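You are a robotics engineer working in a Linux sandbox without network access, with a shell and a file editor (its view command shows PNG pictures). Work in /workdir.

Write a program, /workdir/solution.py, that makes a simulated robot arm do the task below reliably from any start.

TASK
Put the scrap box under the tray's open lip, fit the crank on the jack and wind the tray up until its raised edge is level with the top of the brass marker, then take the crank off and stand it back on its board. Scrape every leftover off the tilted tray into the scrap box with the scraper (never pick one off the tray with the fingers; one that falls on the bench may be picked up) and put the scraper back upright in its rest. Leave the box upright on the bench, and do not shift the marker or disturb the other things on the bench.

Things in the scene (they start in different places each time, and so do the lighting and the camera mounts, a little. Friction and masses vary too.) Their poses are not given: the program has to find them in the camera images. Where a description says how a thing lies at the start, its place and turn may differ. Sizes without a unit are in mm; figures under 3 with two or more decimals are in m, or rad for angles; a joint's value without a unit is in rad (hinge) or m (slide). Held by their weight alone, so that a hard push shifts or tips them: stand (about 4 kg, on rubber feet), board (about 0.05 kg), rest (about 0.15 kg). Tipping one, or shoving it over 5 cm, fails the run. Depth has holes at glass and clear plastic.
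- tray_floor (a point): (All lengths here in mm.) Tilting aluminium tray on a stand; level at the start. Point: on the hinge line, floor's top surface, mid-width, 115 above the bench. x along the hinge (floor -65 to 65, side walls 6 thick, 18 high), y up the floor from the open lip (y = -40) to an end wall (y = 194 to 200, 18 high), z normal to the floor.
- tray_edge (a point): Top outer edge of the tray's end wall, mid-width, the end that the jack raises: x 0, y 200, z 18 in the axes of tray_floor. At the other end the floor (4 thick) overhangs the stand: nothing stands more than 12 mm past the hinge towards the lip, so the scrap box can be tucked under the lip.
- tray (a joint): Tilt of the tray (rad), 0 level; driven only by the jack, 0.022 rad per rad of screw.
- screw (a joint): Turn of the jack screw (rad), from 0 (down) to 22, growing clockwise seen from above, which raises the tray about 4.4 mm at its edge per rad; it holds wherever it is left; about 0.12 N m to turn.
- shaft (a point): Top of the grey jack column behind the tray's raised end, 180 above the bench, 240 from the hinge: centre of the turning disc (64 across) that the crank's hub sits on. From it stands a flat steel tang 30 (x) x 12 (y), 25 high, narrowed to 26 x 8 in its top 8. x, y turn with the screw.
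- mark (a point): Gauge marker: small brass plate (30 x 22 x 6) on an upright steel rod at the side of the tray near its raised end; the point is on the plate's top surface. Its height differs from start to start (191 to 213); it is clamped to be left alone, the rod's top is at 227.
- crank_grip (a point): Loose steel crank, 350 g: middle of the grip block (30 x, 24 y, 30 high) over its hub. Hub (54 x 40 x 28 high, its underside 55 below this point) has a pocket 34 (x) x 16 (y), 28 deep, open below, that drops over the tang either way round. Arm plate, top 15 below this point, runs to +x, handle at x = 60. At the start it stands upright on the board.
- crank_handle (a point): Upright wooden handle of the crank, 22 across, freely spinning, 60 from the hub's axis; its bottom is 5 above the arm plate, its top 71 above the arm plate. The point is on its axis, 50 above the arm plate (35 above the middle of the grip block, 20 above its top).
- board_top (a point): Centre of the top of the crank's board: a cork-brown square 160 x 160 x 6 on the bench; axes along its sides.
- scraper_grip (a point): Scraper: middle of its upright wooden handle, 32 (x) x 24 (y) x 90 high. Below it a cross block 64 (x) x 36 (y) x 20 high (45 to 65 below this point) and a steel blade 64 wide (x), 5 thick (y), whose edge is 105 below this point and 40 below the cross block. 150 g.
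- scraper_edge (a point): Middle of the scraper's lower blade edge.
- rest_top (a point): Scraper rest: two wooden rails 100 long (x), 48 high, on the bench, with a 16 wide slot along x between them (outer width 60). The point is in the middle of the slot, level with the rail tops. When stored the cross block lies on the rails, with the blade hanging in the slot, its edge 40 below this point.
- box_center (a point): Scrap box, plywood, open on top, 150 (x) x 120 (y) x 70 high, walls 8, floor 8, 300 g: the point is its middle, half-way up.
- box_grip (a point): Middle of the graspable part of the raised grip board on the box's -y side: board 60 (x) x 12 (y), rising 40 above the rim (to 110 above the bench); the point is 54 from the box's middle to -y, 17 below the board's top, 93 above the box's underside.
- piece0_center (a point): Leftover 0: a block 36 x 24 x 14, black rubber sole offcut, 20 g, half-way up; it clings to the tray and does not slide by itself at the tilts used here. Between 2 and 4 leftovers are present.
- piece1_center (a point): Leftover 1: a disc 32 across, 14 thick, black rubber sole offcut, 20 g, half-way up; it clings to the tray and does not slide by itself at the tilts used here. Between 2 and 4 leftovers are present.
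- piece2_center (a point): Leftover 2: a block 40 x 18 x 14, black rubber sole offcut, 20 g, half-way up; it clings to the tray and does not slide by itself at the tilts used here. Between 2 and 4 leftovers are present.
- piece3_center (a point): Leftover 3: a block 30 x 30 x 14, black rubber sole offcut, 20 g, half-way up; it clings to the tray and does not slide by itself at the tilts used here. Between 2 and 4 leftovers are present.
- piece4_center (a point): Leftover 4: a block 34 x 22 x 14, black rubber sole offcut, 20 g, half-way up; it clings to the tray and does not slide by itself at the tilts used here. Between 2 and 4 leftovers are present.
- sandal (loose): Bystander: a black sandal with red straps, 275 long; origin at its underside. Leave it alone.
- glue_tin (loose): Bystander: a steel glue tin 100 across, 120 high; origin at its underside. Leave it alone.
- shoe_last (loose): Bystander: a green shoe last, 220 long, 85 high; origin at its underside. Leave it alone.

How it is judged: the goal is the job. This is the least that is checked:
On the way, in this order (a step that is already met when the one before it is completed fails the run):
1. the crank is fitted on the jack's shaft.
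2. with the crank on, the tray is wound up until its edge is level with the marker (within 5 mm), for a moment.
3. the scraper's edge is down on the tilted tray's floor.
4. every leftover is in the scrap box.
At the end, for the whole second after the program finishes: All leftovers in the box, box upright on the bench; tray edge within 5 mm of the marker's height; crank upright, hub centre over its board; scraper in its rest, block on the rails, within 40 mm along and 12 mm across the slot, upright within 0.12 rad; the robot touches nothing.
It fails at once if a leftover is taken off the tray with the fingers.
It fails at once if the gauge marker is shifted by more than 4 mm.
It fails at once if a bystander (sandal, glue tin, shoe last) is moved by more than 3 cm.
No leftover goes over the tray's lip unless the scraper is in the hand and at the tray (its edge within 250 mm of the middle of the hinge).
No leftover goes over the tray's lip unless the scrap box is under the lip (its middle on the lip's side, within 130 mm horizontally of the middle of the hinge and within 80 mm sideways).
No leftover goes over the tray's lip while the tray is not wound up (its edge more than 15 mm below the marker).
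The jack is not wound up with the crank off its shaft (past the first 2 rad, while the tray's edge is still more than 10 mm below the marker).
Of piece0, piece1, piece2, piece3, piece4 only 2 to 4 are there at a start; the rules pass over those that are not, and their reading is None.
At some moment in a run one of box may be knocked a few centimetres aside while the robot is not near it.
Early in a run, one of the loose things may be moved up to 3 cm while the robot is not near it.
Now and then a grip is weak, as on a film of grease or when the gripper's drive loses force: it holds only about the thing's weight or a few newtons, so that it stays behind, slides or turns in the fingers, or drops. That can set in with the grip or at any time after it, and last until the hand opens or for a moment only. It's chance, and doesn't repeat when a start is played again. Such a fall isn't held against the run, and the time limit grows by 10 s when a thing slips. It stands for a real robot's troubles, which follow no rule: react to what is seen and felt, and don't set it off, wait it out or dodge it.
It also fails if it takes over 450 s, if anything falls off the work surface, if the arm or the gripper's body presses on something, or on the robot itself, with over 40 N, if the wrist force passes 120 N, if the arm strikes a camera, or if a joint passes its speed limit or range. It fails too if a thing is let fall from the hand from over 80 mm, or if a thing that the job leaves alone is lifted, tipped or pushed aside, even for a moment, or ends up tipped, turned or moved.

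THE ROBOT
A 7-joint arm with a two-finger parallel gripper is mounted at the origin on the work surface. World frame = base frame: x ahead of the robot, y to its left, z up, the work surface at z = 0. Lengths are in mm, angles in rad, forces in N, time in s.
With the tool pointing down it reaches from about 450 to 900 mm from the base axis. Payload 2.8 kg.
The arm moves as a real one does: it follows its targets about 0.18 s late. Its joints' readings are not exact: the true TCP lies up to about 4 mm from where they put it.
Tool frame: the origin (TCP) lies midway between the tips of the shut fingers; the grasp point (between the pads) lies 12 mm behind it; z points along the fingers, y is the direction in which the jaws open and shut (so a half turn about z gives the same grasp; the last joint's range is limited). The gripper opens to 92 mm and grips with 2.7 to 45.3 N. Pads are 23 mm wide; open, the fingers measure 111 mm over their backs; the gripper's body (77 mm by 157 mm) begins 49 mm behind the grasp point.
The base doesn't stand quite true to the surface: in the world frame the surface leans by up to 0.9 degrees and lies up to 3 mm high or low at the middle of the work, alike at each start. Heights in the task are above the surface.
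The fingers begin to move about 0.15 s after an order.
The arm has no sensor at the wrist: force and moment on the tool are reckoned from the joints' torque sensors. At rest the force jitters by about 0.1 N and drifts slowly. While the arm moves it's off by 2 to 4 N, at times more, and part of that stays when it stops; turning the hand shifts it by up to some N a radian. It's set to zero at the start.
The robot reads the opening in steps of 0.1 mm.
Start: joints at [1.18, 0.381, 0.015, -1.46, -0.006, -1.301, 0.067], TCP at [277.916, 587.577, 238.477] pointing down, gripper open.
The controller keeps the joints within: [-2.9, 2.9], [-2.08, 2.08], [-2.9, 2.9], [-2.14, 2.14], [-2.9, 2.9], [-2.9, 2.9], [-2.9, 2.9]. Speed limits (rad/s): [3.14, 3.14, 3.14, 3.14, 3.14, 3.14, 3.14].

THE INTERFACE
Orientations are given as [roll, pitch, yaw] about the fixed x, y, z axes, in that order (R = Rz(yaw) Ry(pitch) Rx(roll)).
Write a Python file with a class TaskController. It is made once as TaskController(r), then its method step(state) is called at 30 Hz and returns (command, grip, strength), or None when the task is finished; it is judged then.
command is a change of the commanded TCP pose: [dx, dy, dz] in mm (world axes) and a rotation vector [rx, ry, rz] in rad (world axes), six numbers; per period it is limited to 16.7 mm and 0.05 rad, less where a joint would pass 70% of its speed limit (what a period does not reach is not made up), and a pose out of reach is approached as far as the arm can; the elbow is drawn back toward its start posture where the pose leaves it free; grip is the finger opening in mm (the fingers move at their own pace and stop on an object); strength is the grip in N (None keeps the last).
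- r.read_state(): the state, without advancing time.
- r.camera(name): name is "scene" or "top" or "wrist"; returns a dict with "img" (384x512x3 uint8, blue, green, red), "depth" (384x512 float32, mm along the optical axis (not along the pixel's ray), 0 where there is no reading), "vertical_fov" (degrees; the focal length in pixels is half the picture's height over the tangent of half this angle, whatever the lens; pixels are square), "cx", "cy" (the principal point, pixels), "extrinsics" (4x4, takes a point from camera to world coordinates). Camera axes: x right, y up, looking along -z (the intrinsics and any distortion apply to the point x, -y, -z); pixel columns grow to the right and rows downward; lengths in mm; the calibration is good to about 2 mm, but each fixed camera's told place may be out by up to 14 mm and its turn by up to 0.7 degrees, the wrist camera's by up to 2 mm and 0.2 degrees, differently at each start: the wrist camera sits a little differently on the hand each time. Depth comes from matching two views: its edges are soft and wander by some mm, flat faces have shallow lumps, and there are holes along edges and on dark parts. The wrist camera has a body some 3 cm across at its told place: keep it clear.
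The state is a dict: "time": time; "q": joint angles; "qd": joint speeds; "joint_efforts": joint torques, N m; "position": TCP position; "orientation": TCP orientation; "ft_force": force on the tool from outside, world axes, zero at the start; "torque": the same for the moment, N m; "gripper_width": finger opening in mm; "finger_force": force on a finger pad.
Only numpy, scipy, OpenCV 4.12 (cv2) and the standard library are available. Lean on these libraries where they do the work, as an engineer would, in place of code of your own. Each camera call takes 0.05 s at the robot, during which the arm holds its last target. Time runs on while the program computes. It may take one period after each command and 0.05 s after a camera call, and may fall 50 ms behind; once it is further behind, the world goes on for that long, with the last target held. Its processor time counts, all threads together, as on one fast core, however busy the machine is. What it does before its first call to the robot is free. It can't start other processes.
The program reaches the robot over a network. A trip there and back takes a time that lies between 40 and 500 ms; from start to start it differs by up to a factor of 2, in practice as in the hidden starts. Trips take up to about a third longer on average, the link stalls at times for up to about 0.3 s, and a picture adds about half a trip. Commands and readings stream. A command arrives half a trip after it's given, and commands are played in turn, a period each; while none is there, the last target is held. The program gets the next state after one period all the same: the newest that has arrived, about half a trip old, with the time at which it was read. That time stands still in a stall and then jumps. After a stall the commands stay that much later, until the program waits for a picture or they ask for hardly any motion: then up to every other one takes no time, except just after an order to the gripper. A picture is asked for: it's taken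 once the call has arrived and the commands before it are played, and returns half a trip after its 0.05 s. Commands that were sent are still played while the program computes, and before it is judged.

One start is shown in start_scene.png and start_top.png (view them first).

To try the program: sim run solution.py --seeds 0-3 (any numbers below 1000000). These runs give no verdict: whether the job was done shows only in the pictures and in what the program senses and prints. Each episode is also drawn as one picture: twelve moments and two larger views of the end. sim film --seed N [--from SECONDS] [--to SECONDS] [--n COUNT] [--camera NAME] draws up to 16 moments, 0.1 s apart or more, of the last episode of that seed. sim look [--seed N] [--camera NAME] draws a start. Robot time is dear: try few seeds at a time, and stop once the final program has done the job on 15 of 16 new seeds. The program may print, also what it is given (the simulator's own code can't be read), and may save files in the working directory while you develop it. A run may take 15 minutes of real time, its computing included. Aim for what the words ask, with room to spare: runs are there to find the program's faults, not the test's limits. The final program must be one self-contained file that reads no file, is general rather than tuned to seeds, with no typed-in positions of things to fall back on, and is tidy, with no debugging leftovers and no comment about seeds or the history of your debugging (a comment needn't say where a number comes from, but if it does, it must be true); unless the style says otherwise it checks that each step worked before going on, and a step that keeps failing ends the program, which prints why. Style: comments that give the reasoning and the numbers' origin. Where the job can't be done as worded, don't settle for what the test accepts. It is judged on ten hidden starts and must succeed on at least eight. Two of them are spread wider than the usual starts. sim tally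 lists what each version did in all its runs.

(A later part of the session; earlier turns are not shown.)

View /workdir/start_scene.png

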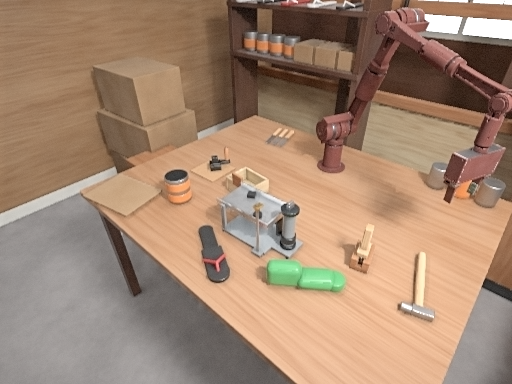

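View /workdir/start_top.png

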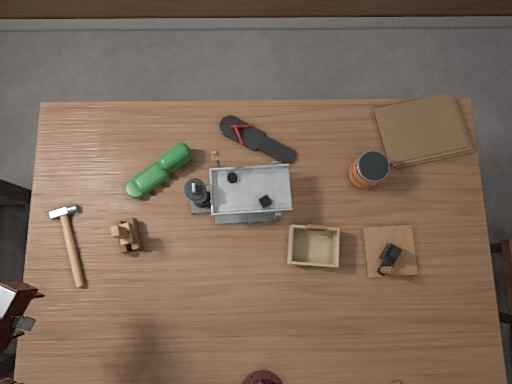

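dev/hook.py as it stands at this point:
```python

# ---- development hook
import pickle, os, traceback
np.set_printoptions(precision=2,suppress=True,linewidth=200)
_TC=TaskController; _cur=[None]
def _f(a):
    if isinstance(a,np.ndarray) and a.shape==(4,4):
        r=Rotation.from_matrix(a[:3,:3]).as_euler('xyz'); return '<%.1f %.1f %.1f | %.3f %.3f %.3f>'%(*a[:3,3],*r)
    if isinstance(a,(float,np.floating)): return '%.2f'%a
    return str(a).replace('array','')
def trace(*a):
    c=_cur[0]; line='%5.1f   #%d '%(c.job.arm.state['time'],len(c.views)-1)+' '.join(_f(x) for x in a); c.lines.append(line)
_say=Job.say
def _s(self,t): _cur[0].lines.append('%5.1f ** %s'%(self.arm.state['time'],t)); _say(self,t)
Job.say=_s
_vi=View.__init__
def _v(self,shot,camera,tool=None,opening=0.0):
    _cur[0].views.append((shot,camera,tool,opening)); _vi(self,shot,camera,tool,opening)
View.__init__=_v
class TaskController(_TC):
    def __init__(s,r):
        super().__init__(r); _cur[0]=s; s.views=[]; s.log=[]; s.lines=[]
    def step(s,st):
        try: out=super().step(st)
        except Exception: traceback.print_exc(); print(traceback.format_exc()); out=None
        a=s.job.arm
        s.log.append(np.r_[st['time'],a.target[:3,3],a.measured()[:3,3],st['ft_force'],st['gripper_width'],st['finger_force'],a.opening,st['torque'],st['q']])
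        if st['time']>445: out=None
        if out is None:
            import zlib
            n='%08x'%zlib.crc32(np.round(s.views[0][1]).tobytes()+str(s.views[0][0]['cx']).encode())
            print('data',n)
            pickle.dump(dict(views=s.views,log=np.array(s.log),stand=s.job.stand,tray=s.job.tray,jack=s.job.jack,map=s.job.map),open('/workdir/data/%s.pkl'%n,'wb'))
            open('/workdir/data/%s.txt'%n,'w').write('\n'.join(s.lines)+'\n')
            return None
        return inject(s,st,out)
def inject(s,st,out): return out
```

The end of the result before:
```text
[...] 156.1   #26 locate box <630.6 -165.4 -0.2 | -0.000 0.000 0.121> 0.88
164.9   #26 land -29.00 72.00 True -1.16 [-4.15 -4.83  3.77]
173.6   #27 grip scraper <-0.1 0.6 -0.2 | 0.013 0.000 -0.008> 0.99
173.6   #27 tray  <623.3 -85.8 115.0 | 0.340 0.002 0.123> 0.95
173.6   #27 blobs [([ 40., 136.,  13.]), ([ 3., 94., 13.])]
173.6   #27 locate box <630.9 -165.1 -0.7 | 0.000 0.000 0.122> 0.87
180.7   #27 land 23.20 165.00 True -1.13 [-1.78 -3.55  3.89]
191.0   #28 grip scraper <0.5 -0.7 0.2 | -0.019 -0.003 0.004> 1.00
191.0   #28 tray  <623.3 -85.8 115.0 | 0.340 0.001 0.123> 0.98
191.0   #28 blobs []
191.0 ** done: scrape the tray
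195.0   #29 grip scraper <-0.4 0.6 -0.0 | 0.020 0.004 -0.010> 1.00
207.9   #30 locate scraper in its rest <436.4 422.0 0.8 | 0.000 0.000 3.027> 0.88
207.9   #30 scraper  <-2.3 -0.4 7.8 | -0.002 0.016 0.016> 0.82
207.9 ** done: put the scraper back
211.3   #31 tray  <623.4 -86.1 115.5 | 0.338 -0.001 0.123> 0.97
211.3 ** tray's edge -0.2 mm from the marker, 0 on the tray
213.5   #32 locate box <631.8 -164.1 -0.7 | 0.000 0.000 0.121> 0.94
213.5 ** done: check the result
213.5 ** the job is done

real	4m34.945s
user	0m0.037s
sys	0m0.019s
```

View /workdir/pics/film_2_1.png

```bash
cd /workdir; cat > dev/show.py <<'E'
import sys,pickle,numpy as np,cv2
d=pickle.load(open('data/%s.pkl'%sys.argv[1],'rb')); ims=[]
for i in map(int,sys.argv[2:]):
    im=d['views'][i][0]['img'].copy(); cv2.putText(im,str(i),(5,20),0,.7,(0,255,255),2); ims.append(im)
n=4 if len(ims)>6 else 3 if len(ims)>4 else 2
while len(ims)%n: ims.append(ims[0]*0)
cv2.imwrite('m.png',np.vstack([np.hstack(ims[i:i+n]) for i in range(0,len(ims),n)]))
E
cat > dev/lg.py <<'E'
import sys,pickle,numpy as np
np.set_printoptions(precision=1,suppress=True,linewidth=200,floatmode='fixed')
L=pickle.load(open('data/%s.pkl'%sys.argv[1],'rb'))['log']
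for r in L[(L[:,0]>=float(sys.argv[2]))&(L[:,0]<=float(sys.argv[3]))][::int(sys.argv[4])]: print('%.2f'%r[0],r[1:4],r[4:7],r[7:10],r[10:13],np.round(r[13:16]*100))
E
python3 dev/show.py 2a180156 4 6 7 8 15 16 17 18 24 25 26 28; python3 dev/lg.py 2a180156 33.5 41.6 6; echo;  python3 dev/lg.py 2a180156 159 172 6; echo; python3 dev/lg.py 2a180156 93 104 12
```

View /workdir/m.png

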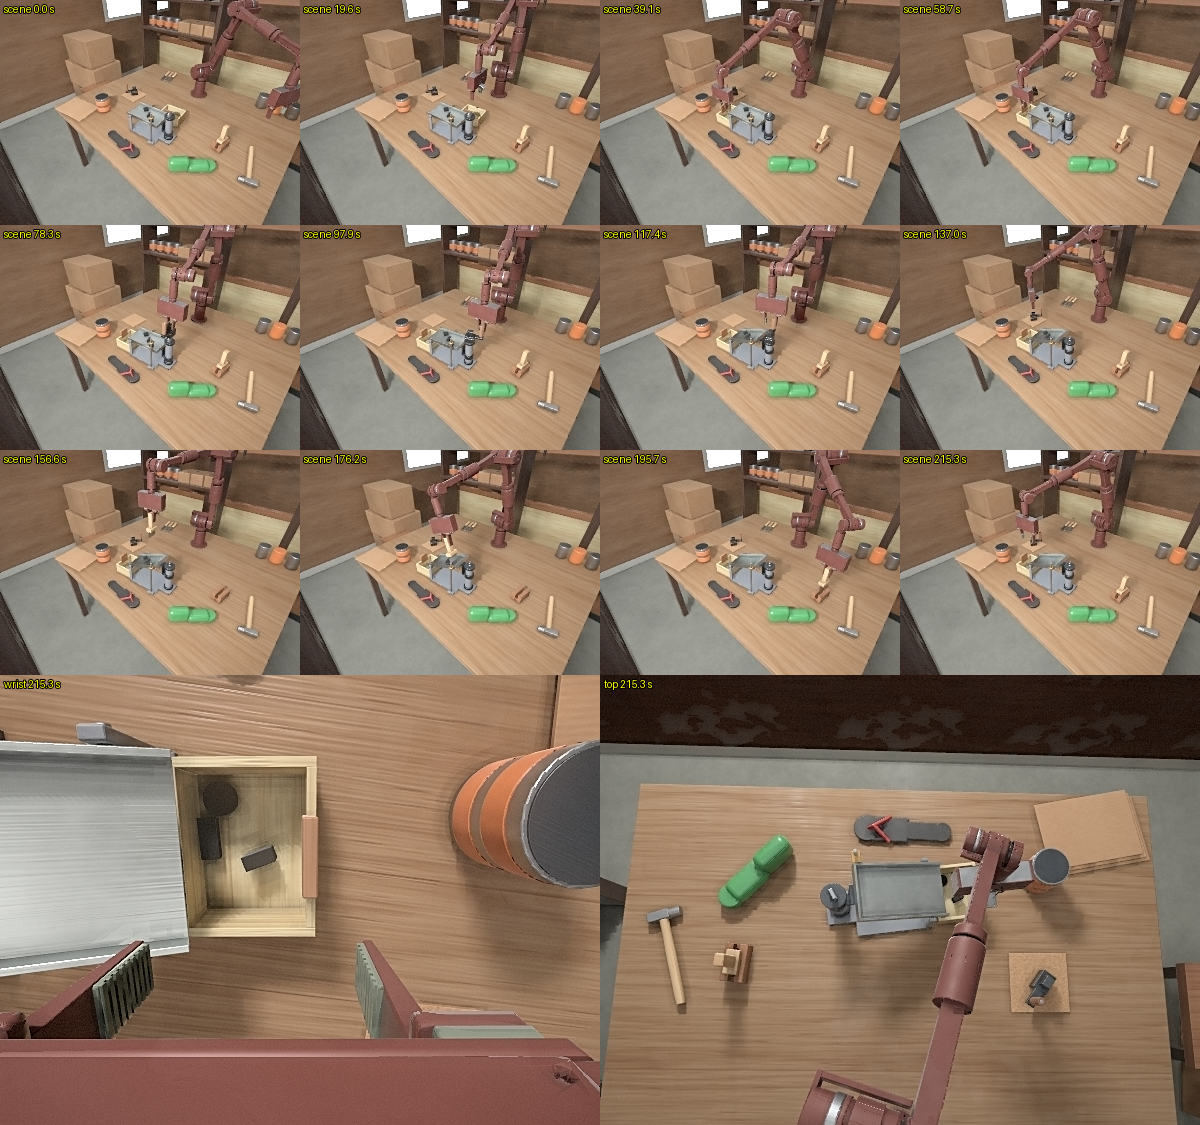

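```text
33.77 [ 642.6 -241.8  102.2] [ 641.7 -242.2  101.5] [-4.8 -0.2 -3.0] [11.8 45.0  0.0] [-18.0  11.0  -9.0]
33.92 [ 642.5 -241.8   99.4] [ 641.7 -242.1  101.4] [-5.0 -0.2 -3.0] [11.8 45.0  0.0] [-17.0  11.0 -10.0]
34.15 [ 642.0 -240.1   93.4] [ 641.7 -242.1  101.4] [-4.9 -0.3 -3.1] [11.8 45.0  0.0] [-17.0  11.0 -10.0]
34.37 [ 641.0 -232.8   92.0] [ 641.7 -242.1  101.4] [-4.9 -0.5 -2.8] [11.8 45.0  0.0] [-18.0   9.0 -11.0]
34.57 [ 640.1 -224.9   91.0] [ 641.7 -242.2   99.1] [-4.7  0.1 -1.4] [11.8 45.0  0.0] [-19.0  -2.0  -6.0]
34.74 [ 639.2 -218.1   90.2] [ 641.2 -241.2   95.1] [-4.2 -0.7 -2.5] [11.8 45.0  0.0] [-22.0   5.0 -10.0]
34.97 [ 639.1 -217.1   90.1] [ 639.6 -235.1   90.8] [-3.5 -1.7 -2.1] [11.8 45.0  0.0] [-24.0   0.0 -17.0]
35.15 [ 639.1 -217.1   89.5] [ 639.1 -228.2   90.3] [-4.1 -0.8 -2.0] [11.8 45.0  0.0] [-20.0   0.0 -11.0]
35.37 [ 639.1 -217.1   89.1] [ 638.5 -220.2   89.7] [-4.9 -1.6 -3.3] [11.8 45.0  0.0] [-19.0  14.0 -21.0]
35.58 [ 639.1 -217.1   89.1] [ 638.7 -216.6   89.4] [-4.7 -1.5 -3.4] [11.8 45.0  0.0] [-19.0  13.0 -21.0]
35.77 [ 639.1 -217.1   88.5] [ 638.6 -216.5   88.9] [-4.9 -1.1 -2.5] [11.8 45.0  0.0] [-21.0   6.0 -15.0]
35.96 [ 639.1 -217.1   87.0] [ 638.3 -217.1   88.4] [-4.6 -0.6 -2.2] [11.8 45.0  0.0] [-19.0   3.0 -10.0]
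36.17 [ 639.1 -217.1   85.4] [ 638.2 -217.5   88.4] [-4.8 -0.3 -2.3] [11.8 45.0  0.0] [-19.0   4.0  -8.0]
36.36 [ 639.1 -217.1   83.8] [ 638.2 -217.5   88.0] [-4.7 -0.1 -1.9] [11.8 45.0  0.0] [-19.0   1.0  -7.0]
36.57 [ 639.1 -217.1   82.2] [ 638.2 -217.5   86.8] [-4.3 -0.4 -2.7] [11.8 45.0  0.0] [-19.0   6.0  -9.0]
36.75 [ 639.1 -217.1   80.7] [ 638.3 -217.5   85.8] [-4.3 -0.6 -2.1] [11.8 45.0  0.0] [-20.0   1.0 -11.0]
36.98 [ 639.1 -217.1   79.3] [ 638.4 -217.5   84.6] [-4.3 -1.0 -1.6] [11.8 45.0  0.0] [-21.0  -3.0 -13.0]
37.17 [ 639.1 -217.1   79.1] [ 638.5 -217.5   83.2] [-3.8 -0.7 -2.0] [11.8 45.0  0.0] [-20.0  -0.0 -11.0]
37.36 [ 639.1 -217.1   79.1] [ 638.3 -217.5   80.9] [-3.6 -0.3 -2.1] [11.8 45.0  0.0] [-18.0  -1.0  -8.0]
37.57 [ 639.1 -217.1   79.1] [ 638.4 -217.5   80.0] [-3.0  0.1  0.7] [11.8 45.0  0.0] [-15.0  11.0  -7.0]
37.76 [ 639.1 -217.1   79.1] [ 638.4 -217.5   79.8] [-2.8  0.1  3.8] [11.8 45.0  0.0] [-12.0  12.0  -9.0]
37.95 [ 638.6 -217.4   79.7] [ 638.5 -217.6   79.8] [-5.0  1.4  8.9] [11.8 45.0  0.0] [13.0 48.0 -5.0]
38.17 [ 638.4 -217.5   79.9] [ 638.5 -217.7   79.7] [-6.7  2.1 12.3] [11.8 45.0 37.8] [34.0 76.0 -2.0]
38.37 [ 638.4 -217.5   79.9] [ 638.5 -217.7   79.8] [-6.5  2.0 11.9] [11.8 45.0 37.8] [33.0 75.0 -3.0]
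38.58 [ 638.4 -217.5   79.9] [ 638.5 -217.6   79.8] [-5.0  1.8 10.0] [11.8 45.0 37.8] [25.0 48.0 -3.0]
38.77 [ 638.4 -217.5   79.9] [ 638.9 -217.8   78.6] [-3.5  0.6  0.0] [16.0  0.0 37.8] [-1.0  3.0 -0.0]
38.96 [ 638.4 -217.5   79.9] [ 636.8 -217.8   77.7] [-2.7 -0.1  0.4] [37.1  0.0 37.8] [-3.0  3.0 -5.0]
39.14 [ 638.4 -217.5   87.4] [ 638.0 -218.1   77.6] [-3.5  0.7  0.6] [37.8  0.0 37.8] [0.0 1.0 2.0]
39.38 [ 638.4 -217.5  107.9] [ 637.8 -217.9   78.4] [-3.4  0.6  0.2] [37.8  0.0 37.8] [ 0.0  6.0 -0.0]
39.56 [ 638.5 -217.6  128.9] [ 637.6 -217.8   78.9] [-3.8  0.5  0.0] [37.8  0.0 37.8] [0.0 9.0 0.0]
39.77 [ 638.5 -217.7  147.1] [ 635.4 -217.2   84.1] [-3.9  0.4 -1.9] [37.8  0.0 37.8] [ 2.0 22.0 -2.0]
39.96 [ 638.5 -217.7  149.9] [ 637.0 -217.7  101.5] [-3.9 -0.0 -1.2] [37.8  0.0 92.0] [-1.0 17.0 -4.0]
40.17 [ 638.2 -217.5  161.2] [ 637.5 -218.0  123.6] [-3.9 -0.0 -0.4] [37.8  0.0 92.0] [-0.0 15.0 -6.0]
40.32 [ 622.3 -204.8  198.4] [ 637.6 -218.0  136.0] [-4.9  0.3 -2.3] [37.8  0.0 92.0] [ 2.0 32.0 -4.0]
40.58 [ 606.4 -192.1  214.8] [ 637.6 -218.1  148.0] [-3.3  0.1 -1.0] [37.8  0.0 92.0] [-0.0 16.0 -3.0]
40.75 [ 606.1 -191.9  215.0] [ 637.0 -217.8  152.2] [-3.7 -0.0 -2.4] [65.6  0.0 92.0] [ 1.0 23.0 -4.0]
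40.98 [ 606.1 -191.9  215.0] [ 605.2 -192.5  214.1] [-2.2 -2.1 -1.3] [91.2  0.0 92.0] [ -8.0  19.0 -15.0]

159.02 [588.5 -62.7 252.2] [587.6 -63.1 251.5] [-2.5 -1.4 -4.1] [23.8 44.9  0.0] [-33.0  28.0 -12.0]
159.22 [588.5 -62.7 252.2] [587.6 -63.1 251.5] [-2.6 -1.3 -4.2] [23.8 44.9  0.0] [-34.0  29.0 -12.0]
159.43 [588.5 -62.7 252.2] [587.6 -63.1 251.5] [-2.6 -1.3 -4.2] [23.8 44.9  0.0] [-33.0  28.0 -12.0]
159.62 [588.5 -62.3 251.1] [587.6 -63.1 251.5] [-2.5 -1.2 -4.1] [23.8 44.9  0.0] [-34.0  28.0 -11.0]
159.82 [588.3 -60.8 246.8] [587.6 -63.1 251.5] [-2.5 -1.3 -4.2] [23.8 44.9  0.0] [-33.0  28.0 -12.0]
160.02 [588.1 -59.2 242.1] [587.6 -63.1 251.5] [-2.5 -1.4 -4.2] [23.8 44.9  0.0] [-34.0  28.0 -12.0]
160.22 [587.9 -57.6 237.4] [587.6 -63.1 251.5] [-2.5 -1.6 -4.3] [23.8 44.9  0.0] [-34.0  28.0 -15.0]
160.42 [587.7 -56.4 234.1] [587.6 -62.6 249.9] [-2.6 -1.2 -3.5] [23.8 44.9  0.0] [-34.0  23.0 -12.0]
160.62 [587.7 -56.0 233.1] [587.3 -61.0 245.8] [-3.1 -1.8 -2.3] [23.8 44.9  0.0] [-36.0  15.0 -16.0]
160.80 [587.6 -55.7 232.2] [587.1 -59.6 242.1] [-4.1 -1.4 -1.9] [23.8 44.9  0.0] [-35.0  16.0 -14.0]
161.02 [587.6 -55.4 231.3] [586.9 -57.9 237.7] [-3.1 -1.3 -1.9] [23.8 44.9  0.0] [-35.0  10.0 -12.0]
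161.22 [587.6 -55.1 230.4] [586.8 -56.8 234.6] [-4.0 -0.2 -0.8] [23.8 44.9  0.0] [-31.0   5.0  -4.0]
161.41 [587.5 -54.8 229.5] [586.8 -56.4 232.8] [-3.7 -0.4 -1.0] [23.8 44.9  0.0] [-32.0   6.0  -5.0]
161.61 [587.5 -54.5 228.6] [586.7 -56.1 231.6] [-4.0 -0.6 -0.8] [23.8 44.9  0.0] [-32.0   6.0  -7.0]
161.81 [587.4 -54.2 227.7] [586.7 -55.8 230.5] [-4.2 -1.0 -0.8] [23.8 44.9  0.0] [-34.0   5.0 -10.0]
162.01 [587.4 -53.9 226.8] [586.7 -55.5 229.5] [-4.6 -0.5 -1.4] [23.8 44.9  0.0] [-32.0  11.0  -6.0]
162.22 [587.4 -53.6 226.0] [586.6 -55.2 228.5] [-5.0 -0.6 -1.7] [23.8 44.9  0.0] [-32.0  16.0  -8.0]
162.42 [587.3 -53.7 226.1] [586.9 -55.5 228.1] [-5.2 -1.0  1.4] [23.8 44.9  0.0] [-20.0  25.0  -3.0]
162.61 [586.7 -55.1 228.2] [586.6 -57.9 227.3] [-3.3 -2.1  2.3] [23.8 44.9  0.0] [-18.0  20.0 -11.0]
162.81 [586.7 -55.2 228.3] [586.7 -57.9 227.2] [-3.8 -4.0  5.4] [23.8 44.9  0.0] [-28.0  39.0  -8.0]
163.03 [586.7 -55.2 228.3] [586.6 -57.9 227.2] [-3.8 -4.3  6.5] [23.8 44.9  0.0] [-27.0  40.0  -8.0]
163.22 [586.7 -55.2 228.3] [586.6 -57.9 227.2] [-3.8 -3.5  4.6] [23.8 44.9  0.0] [-23.0  40.0  -9.0]
163.42 [586.7 -55.2 228.3] [586.3 -57.9 227.2] [-2.9 -2.7  2.8] [23.8 44.9  0.0] [-34.0   7.0 -13.0]
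163.61 [586.7 -55.2 228.3] [585.9 -57.4 227.4] [-3.9 -3.5  3.0] [23.8 44.9  0.0] [-57.0  11.0 -10.0]
163.80 [586.7 -55.2 228.3] [585.9 -56.6 227.7] [-4.5 -4.0  3.2] [23.8 44.9  0.0] [-59.0  19.0 -10.0]
163.99 [586.7 -55.2 228.3] [585.9 -56.1 227.8] [-4.4 -4.3  3.7] [23.8 44.9  0.0] [-64.0  16.0 -11.0]
164.22 [586.7 -55.2 228.3] [585.9 -55.9 227.9] [-4.2 -5.0  3.9] [23.8 44.9  0.0] [-67.0  14.0 -16.0]
164.43 [586.7 -55.2 228.3] [585.9 -55.9 227.9] [-4.0 -5.1  4.0] [23.8 44.9  0.0] [-67.0  12.0 -18.0]
164.60 [586.7 -55.2 228.3] [585.9 -55.8 227.9] [-4.2 -5.0  4.0] [23.8 44.9  0.0] [-67.0  12.0 -18.0]
164.82 [586.7 -55.2 228.3] [585.9 -55.8 228.0] [-4.2 -4.8  3.8] [23.8 44.9  0.0] [-66.0  11.0 -16.0]
164.97 [586.7 -55.2 228.3] [585.9 -55.8 228.0] [-4.1 -4.9  3.7] [23.8 44.9  0.0] [-65.0  11.0 -18.0]
165.22 [586.7 -55.2 228.3] [585.8 -55.7 228.0] [-4.0 -4.8  3.8] [23.8 44.9  0.0] [-64.0   8.0 -18.0]
165.43 [586.7 -55.2 228.3] [585.8 -55.7 228.0] [-4.0 -4.8  3.7] [23.8 44.9  0.0] [-64.0  11.0 -17.0]
165.62 [586.7 -55.2 228.3] [585.8 -55.7 228.0] [-4.1 -4.9  3.8] [23.8 44.9  0.0] [-64.0  10.0 -17.0]
165.78 [586.7 -55.2 228.3] [585.8 -55.7 228.0] [-4.1 -4.8  3.7] [23.8 44.9  0.0] [-64.0   9.0 -18.0]
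166.02 [586.8 -55.4 228.2] [585.8 -55.7 228.0] [-4.1 -4.8  3.7] [23.8 44.9  0.0] [-63.0  10.0 -18.0]
166.21 [587.7 -61.9 225.9] [585.8 -55.7 228.0] [-4.1 -4.8  3.7] [23.8 44.9  0.0] [-64.0  10.0 -18.0]
166.40 [589.0 -72.0 222.3] [585.8 -55.7 228.0] [-4.1 -4.9  3.6] [23.8 44.9  0.0] [-63.0  10.0 -18.0]
166.61 [590.4 -82.1 218.7] [585.8 -55.8 228.0] [-4.2 -3.8  3.1] [23.8 44.9  0.0] [-45.0  11.0 -17.0]
166.80 [591.8 -92.3 215.1] [586.1 -57.9 227.2] [-4.2 -2.0  6.4] [23.8 44.9  0.0] [14.0 30.0 -5.0]
167.02 [ 593.2 -102.4  211.5] [587.5 -68.1 223.5] [-4.6 -0.1  6.4] [23.8 44.9  0.0] [16.0 29.0 13.0]
167.22 [ 594.5 -111.9  208.1] [588.9 -77.6 220.1] [-2.9 -0.9  6.5] [23.8 44.9  0.0] [12.0 23.0  6.0]
167.40 [ 595.3 -118.1  205.9] [590.1 -86.2 217.0] [-4.3 -0.4  6.2] [23.8 44.9  0.0] [14.0 30.0 10.0]
167.60 [ 596.0 -123.7  203.9] [591.5 -96.3 213.4] [-3.7 -0.7  6.7] [23.8 44.9  0.0] [10.0 24.0  9.0]
167.82 [ 596.7 -129.3  201.9] [ 592.9 -107.1  209.5] [-2.9 -0.4  5.3] [23.8 44.9  0.0] [ 9.0 31.0 11.0]
168.00 [ 597.4 -135.0  199.9] [ 593.5 -113.7  207.1] [-3.3 -1.4  6.0] [23.8 44.9  0.0] [ 4.0 23.0  2.0]
168.22 [ 598.1 -140.6  198.0] [ 594.0 -120.7  204.6] [-3.8 -0.7  5.2] [23.8 44.9  0.0] [ 3.0 25.0  6.0]
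168.43 [ 598.8 -146.2  196.0] [ 594.6 -126.6  202.5] [-3.4 -1.5  6.5] [23.8 44.9  0.0] [ 1.0 15.0 -0.0]
168.62 [ 599.5 -151.8  194.0] [ 595.3 -131.9  200.6] [-3.8 -1.3  6.4] [23.8 44.9  0.0] [ 2.0 17.0  1.0]
168.82 [ 600.2 -157.4  192.0] [ 596.0 -137.5  198.6] [-3.8 -1.0  5.2] [23.8 44.9  0.0] [ 4.0 25.0  2.0]
169.03 [ 600.8 -162.3  190.3] [ 596.8 -143.3  196.5] [-3.8 -1.4  5.3] [23.8 45.0  0.0] [ 3.0 19.0 -2.0]
169.20 [ 600.9 -163.0  190.0] [ 597.4 -148.2  194.7] [-3.3 -1.4  5.4] [23.8 45.0  0.0] [ 3.0 15.0 -3.0]
169.41 [ 600.9 -163.0  190.0] [ 598.2 -154.0  192.6] [-3.5 -0.3  5.5] [23.8 45.0  0.0] [ 6.0 14.0  6.0]
169.61 [ 600.9 -163.0  190.0] [ 598.8 -159.1  190.8] [-3.2 -0.2  5.1] [23.8 45.0  0.0] [ 5.0 15.0  9.0]
169.82 [ 600.9 -163.0  190.0] [ 598.9 -161.0  189.9] [-2.8 -1.4  4.2] [23.8 45.0  0.0] [-14.0   7.0  -4.0]
170.02 [ 600.9 -163.0  190.0] [ 599.0 -160.4  187.7] [-3.5 -2.9 -2.6] [23.8 45.0  0.0] [-71.0   8.0 -14.0]
170.20 [ 600.9 -163.0  190.0] [ 599.2 -160.8  187.8] [-4.2 -1.8 -2.1] [23.8 45.0  0.0] [-38.0  16.0 -15.0]
170.43 [ 600.9 -163.0  190.0] [ 600.2 -160.8  188.4] [-4.3 -1.1 -2.2] [23.8 45.0  0.0] [-34.0  18.0 -11.0]
170.62 [ 600.9 -163.0  190.1] [ 600.1 -162.2  188.5] [-5.0 -0.0 -1.9] [23.8 45.0  0.0] [-30.0  17.0  -2.0]
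170.78 [ 600.9 -163.0  200.8] [ 600.0 -163.1  188.4] [-4.6 -0.0 -2.7] [23.8 45.0  0.0] [-30.0  24.0  -3.0]
170.98 [ 600.9 -163.0  222.1] [ 600.0 -163.5  188.4] [-4.3  0.0 -2.8] [23.8 45.0  0.0] [-30.0  23.0  -2.0]
171.21 [ 600.9 -163.0  238.6] [ 600.2 -163.6  189.2] [-3.9  0.0 -2.9] [23.8 45.0  0.0] [-30.0  22.0  -2.0]
171.41 [ 600.9 -163.0  240.0] [ 599.8 -163.4  196.8] [-3.6 -0.3 -3.8] [23.8 45.0  0.0] [-32.0  26.0  -4.0]
171.61 [ 600.9 -163.0  260.3] [ 600.1 -163.5  216.3] [-4.8 -1.5 -3.7] [23.8 45.0  0.0] [-34.0  31.0 -15.0]
171.77 [ 600.2 -161.7  314.2] [ 600.2 -163.5  231.3] [-3.5 -0.8 -2.7] [23.8 45.0  0.0] [-30.0  23.0  -9.0]

93.00 [652.2 158.0 260.7] [651.2 158.0 260.1] [-3.1 -0.2  1.1] [21.5 25.0  0.0] [-6.0  0.0 -4.0]
93.38 [652.3 151.1 260.7] [651.2 158.1 260.0] [-3.4  0.1  1.6] [21.5 25.0  0.0] [-3.0  3.0 -5.0]
93.79 [647.6 130.1 260.7] [651.6 156.4 259.9] [-3.4  1.0  3.0] [21.5 25.0  0.0] [6.0 6.0 2.0]
94.19 [632.5 108.7 260.7] [650.6 143.9 259.9] [-2.0  3.3  3.8] [21.5 25.0  0.0] [ 53.0 -14.0   3.0]
94.59 [609.8  95.8 260.7] [640.5 118.7 259.8] [-1.7  3.4  3.1] [21.5 25.0  0.0] [ 49.0 -19.0   9.0]
95.00 [583.7  93.9 260.7] [621.3 100.9 259.9] [-0.4  2.4  2.6] [21.5 25.0  0.0] [ 39.0 -35.0   4.0]
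95.39 [559.2 103.2 260.7] [597.2  92.7 259.8] [-0.4  1.4  1.4] [21.5 25.0  0.0] [ 44.0 -41.0  -9.0]
95.79 [541.1 122.0 260.7] [571.4  95.6 259.9] [-0.5 -0.3 -0.3] [21.5 25.0  0.0] [  9.0 -45.0 -11.0]
96.19 [532.6 146.8 260.7] [549.7 107.4 259.8] [-0.8 -1.6 -1.2] [21.5 25.0  0.0] [-14.0 -58.0 -16.0]
96.57 [535.6 172.8 260.7] [535.9 127.7 260.2] [-3.1 -3.5  1.1] [21.5 25.0  0.0] [-61.0 -13.0 -13.0]
96.99 [549.3 195.1 260.7] [530.4 157.4 260.1] [-2.9 -4.2  0.7] [21.5 25.0  0.0] [-67.0 -14.0 -19.0]
97.38 [571.2 209.4 260.7] [538.5 182.9 260.2] [-6.3 -2.7  2.5] [21.5 25.0  0.0] [-50.0  44.0 -12.0]
97.78 [597.1 213.0 260.7] [556.4 202.8 260.1] [-7.1 -2.6  3.3] [21.5 25.0  0.0] [-44.0  49.0 -16.0]
98.20 [622.1 205.3 260.7] [581.8 213.4 260.0] [-7.6 -2.9  3.7] [21.5 25.0  0.0] [-48.0  51.0 -18.0]
98.59 [641.4 187.7 260.7] [606.9 212.7 259.8] [-8.4 -0.3  2.9] [21.5 25.0  0.0] [-36.0  73.0   2.0]
98.99 [651.4 163.5 260.7] [630.3 200.5 259.9] [-6.4  3.1  2.4] [21.5 25.0  0.0] [27.0 58.0  9.0]
99.36 [650.2 137.4 260.7] [645.8 179.9 260.0] [-5.5  3.4  1.5] [21.5 25.0  0.0] [55.0 35.0  3.0]
99.80 [637.9 114.3 260.7] [652.3 151.0 259.7] [-4.0  4.6  3.4] [21.5 25.0  0.0] [59.0 20.0 13.0]
100.18 [617.0  98.6 260.7] [645.6 126.3 259.9] [-3.0  3.2  2.2] [21.5 25.0  0.0] [57.0 -7.0  3.0]
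100.57 [591.4  93.2 260.7] [629.7 106.3 260.0] [-1.7  2.7  1.1] [21.5 25.0  0.0] [ 45.0 -26.0   3.0]
100.99 [565.9  99.3 260.7] [605.3  93.8 260.0] [-0.4  2.4  1.7] [21.5 25.0  0.0] [ 41.0 -48.0   1.0]
101.38 [545.5 115.7 260.7] [581.0  92.9 260.1] [ 0.8 -0.2 -0.7] [21.5 25.0  0.0] [  8.0 -47.0  -9.0]
101.79 [534.0 139.2 260.7] [556.7 102.1 260.0] [-1.0 -0.3 -1.3] [21.5 25.0  0.0] [ -3.0 -56.0 -10.0]
102.18 [533.5 165.3 260.7] [539.7 119.9 260.1] [-0.8 -3.2  0.5] [21.5 25.0  0.0] [-52.0 -38.0 -14.0]
102.57 [544.3 189.2 260.7] [530.6 146.3 260.1] [-2.6 -4.7  0.4] [21.5 25.0  0.0] [-62.0  -3.0 -23.0]
103.00 [564.1 206.2 260.7] [535.0 175.9 260.2] [-5.8 -3.0  2.6] [21.5 25.0  0.0] [-49.0  44.0 -14.0]
103.37 [589.3 213.2 260.7] [548.8 196.7 260.1] [-7.1 -2.7  2.6] [21.5 25.0  0.0] [-42.0  51.0 -16.0]
103.79 [615.1 208.7 260.7] [572.4 211.1 260.1] [-7.3 -1.7  4.1] [21.5 25.0  0.0] [-38.0  45.0  -9.0]
```

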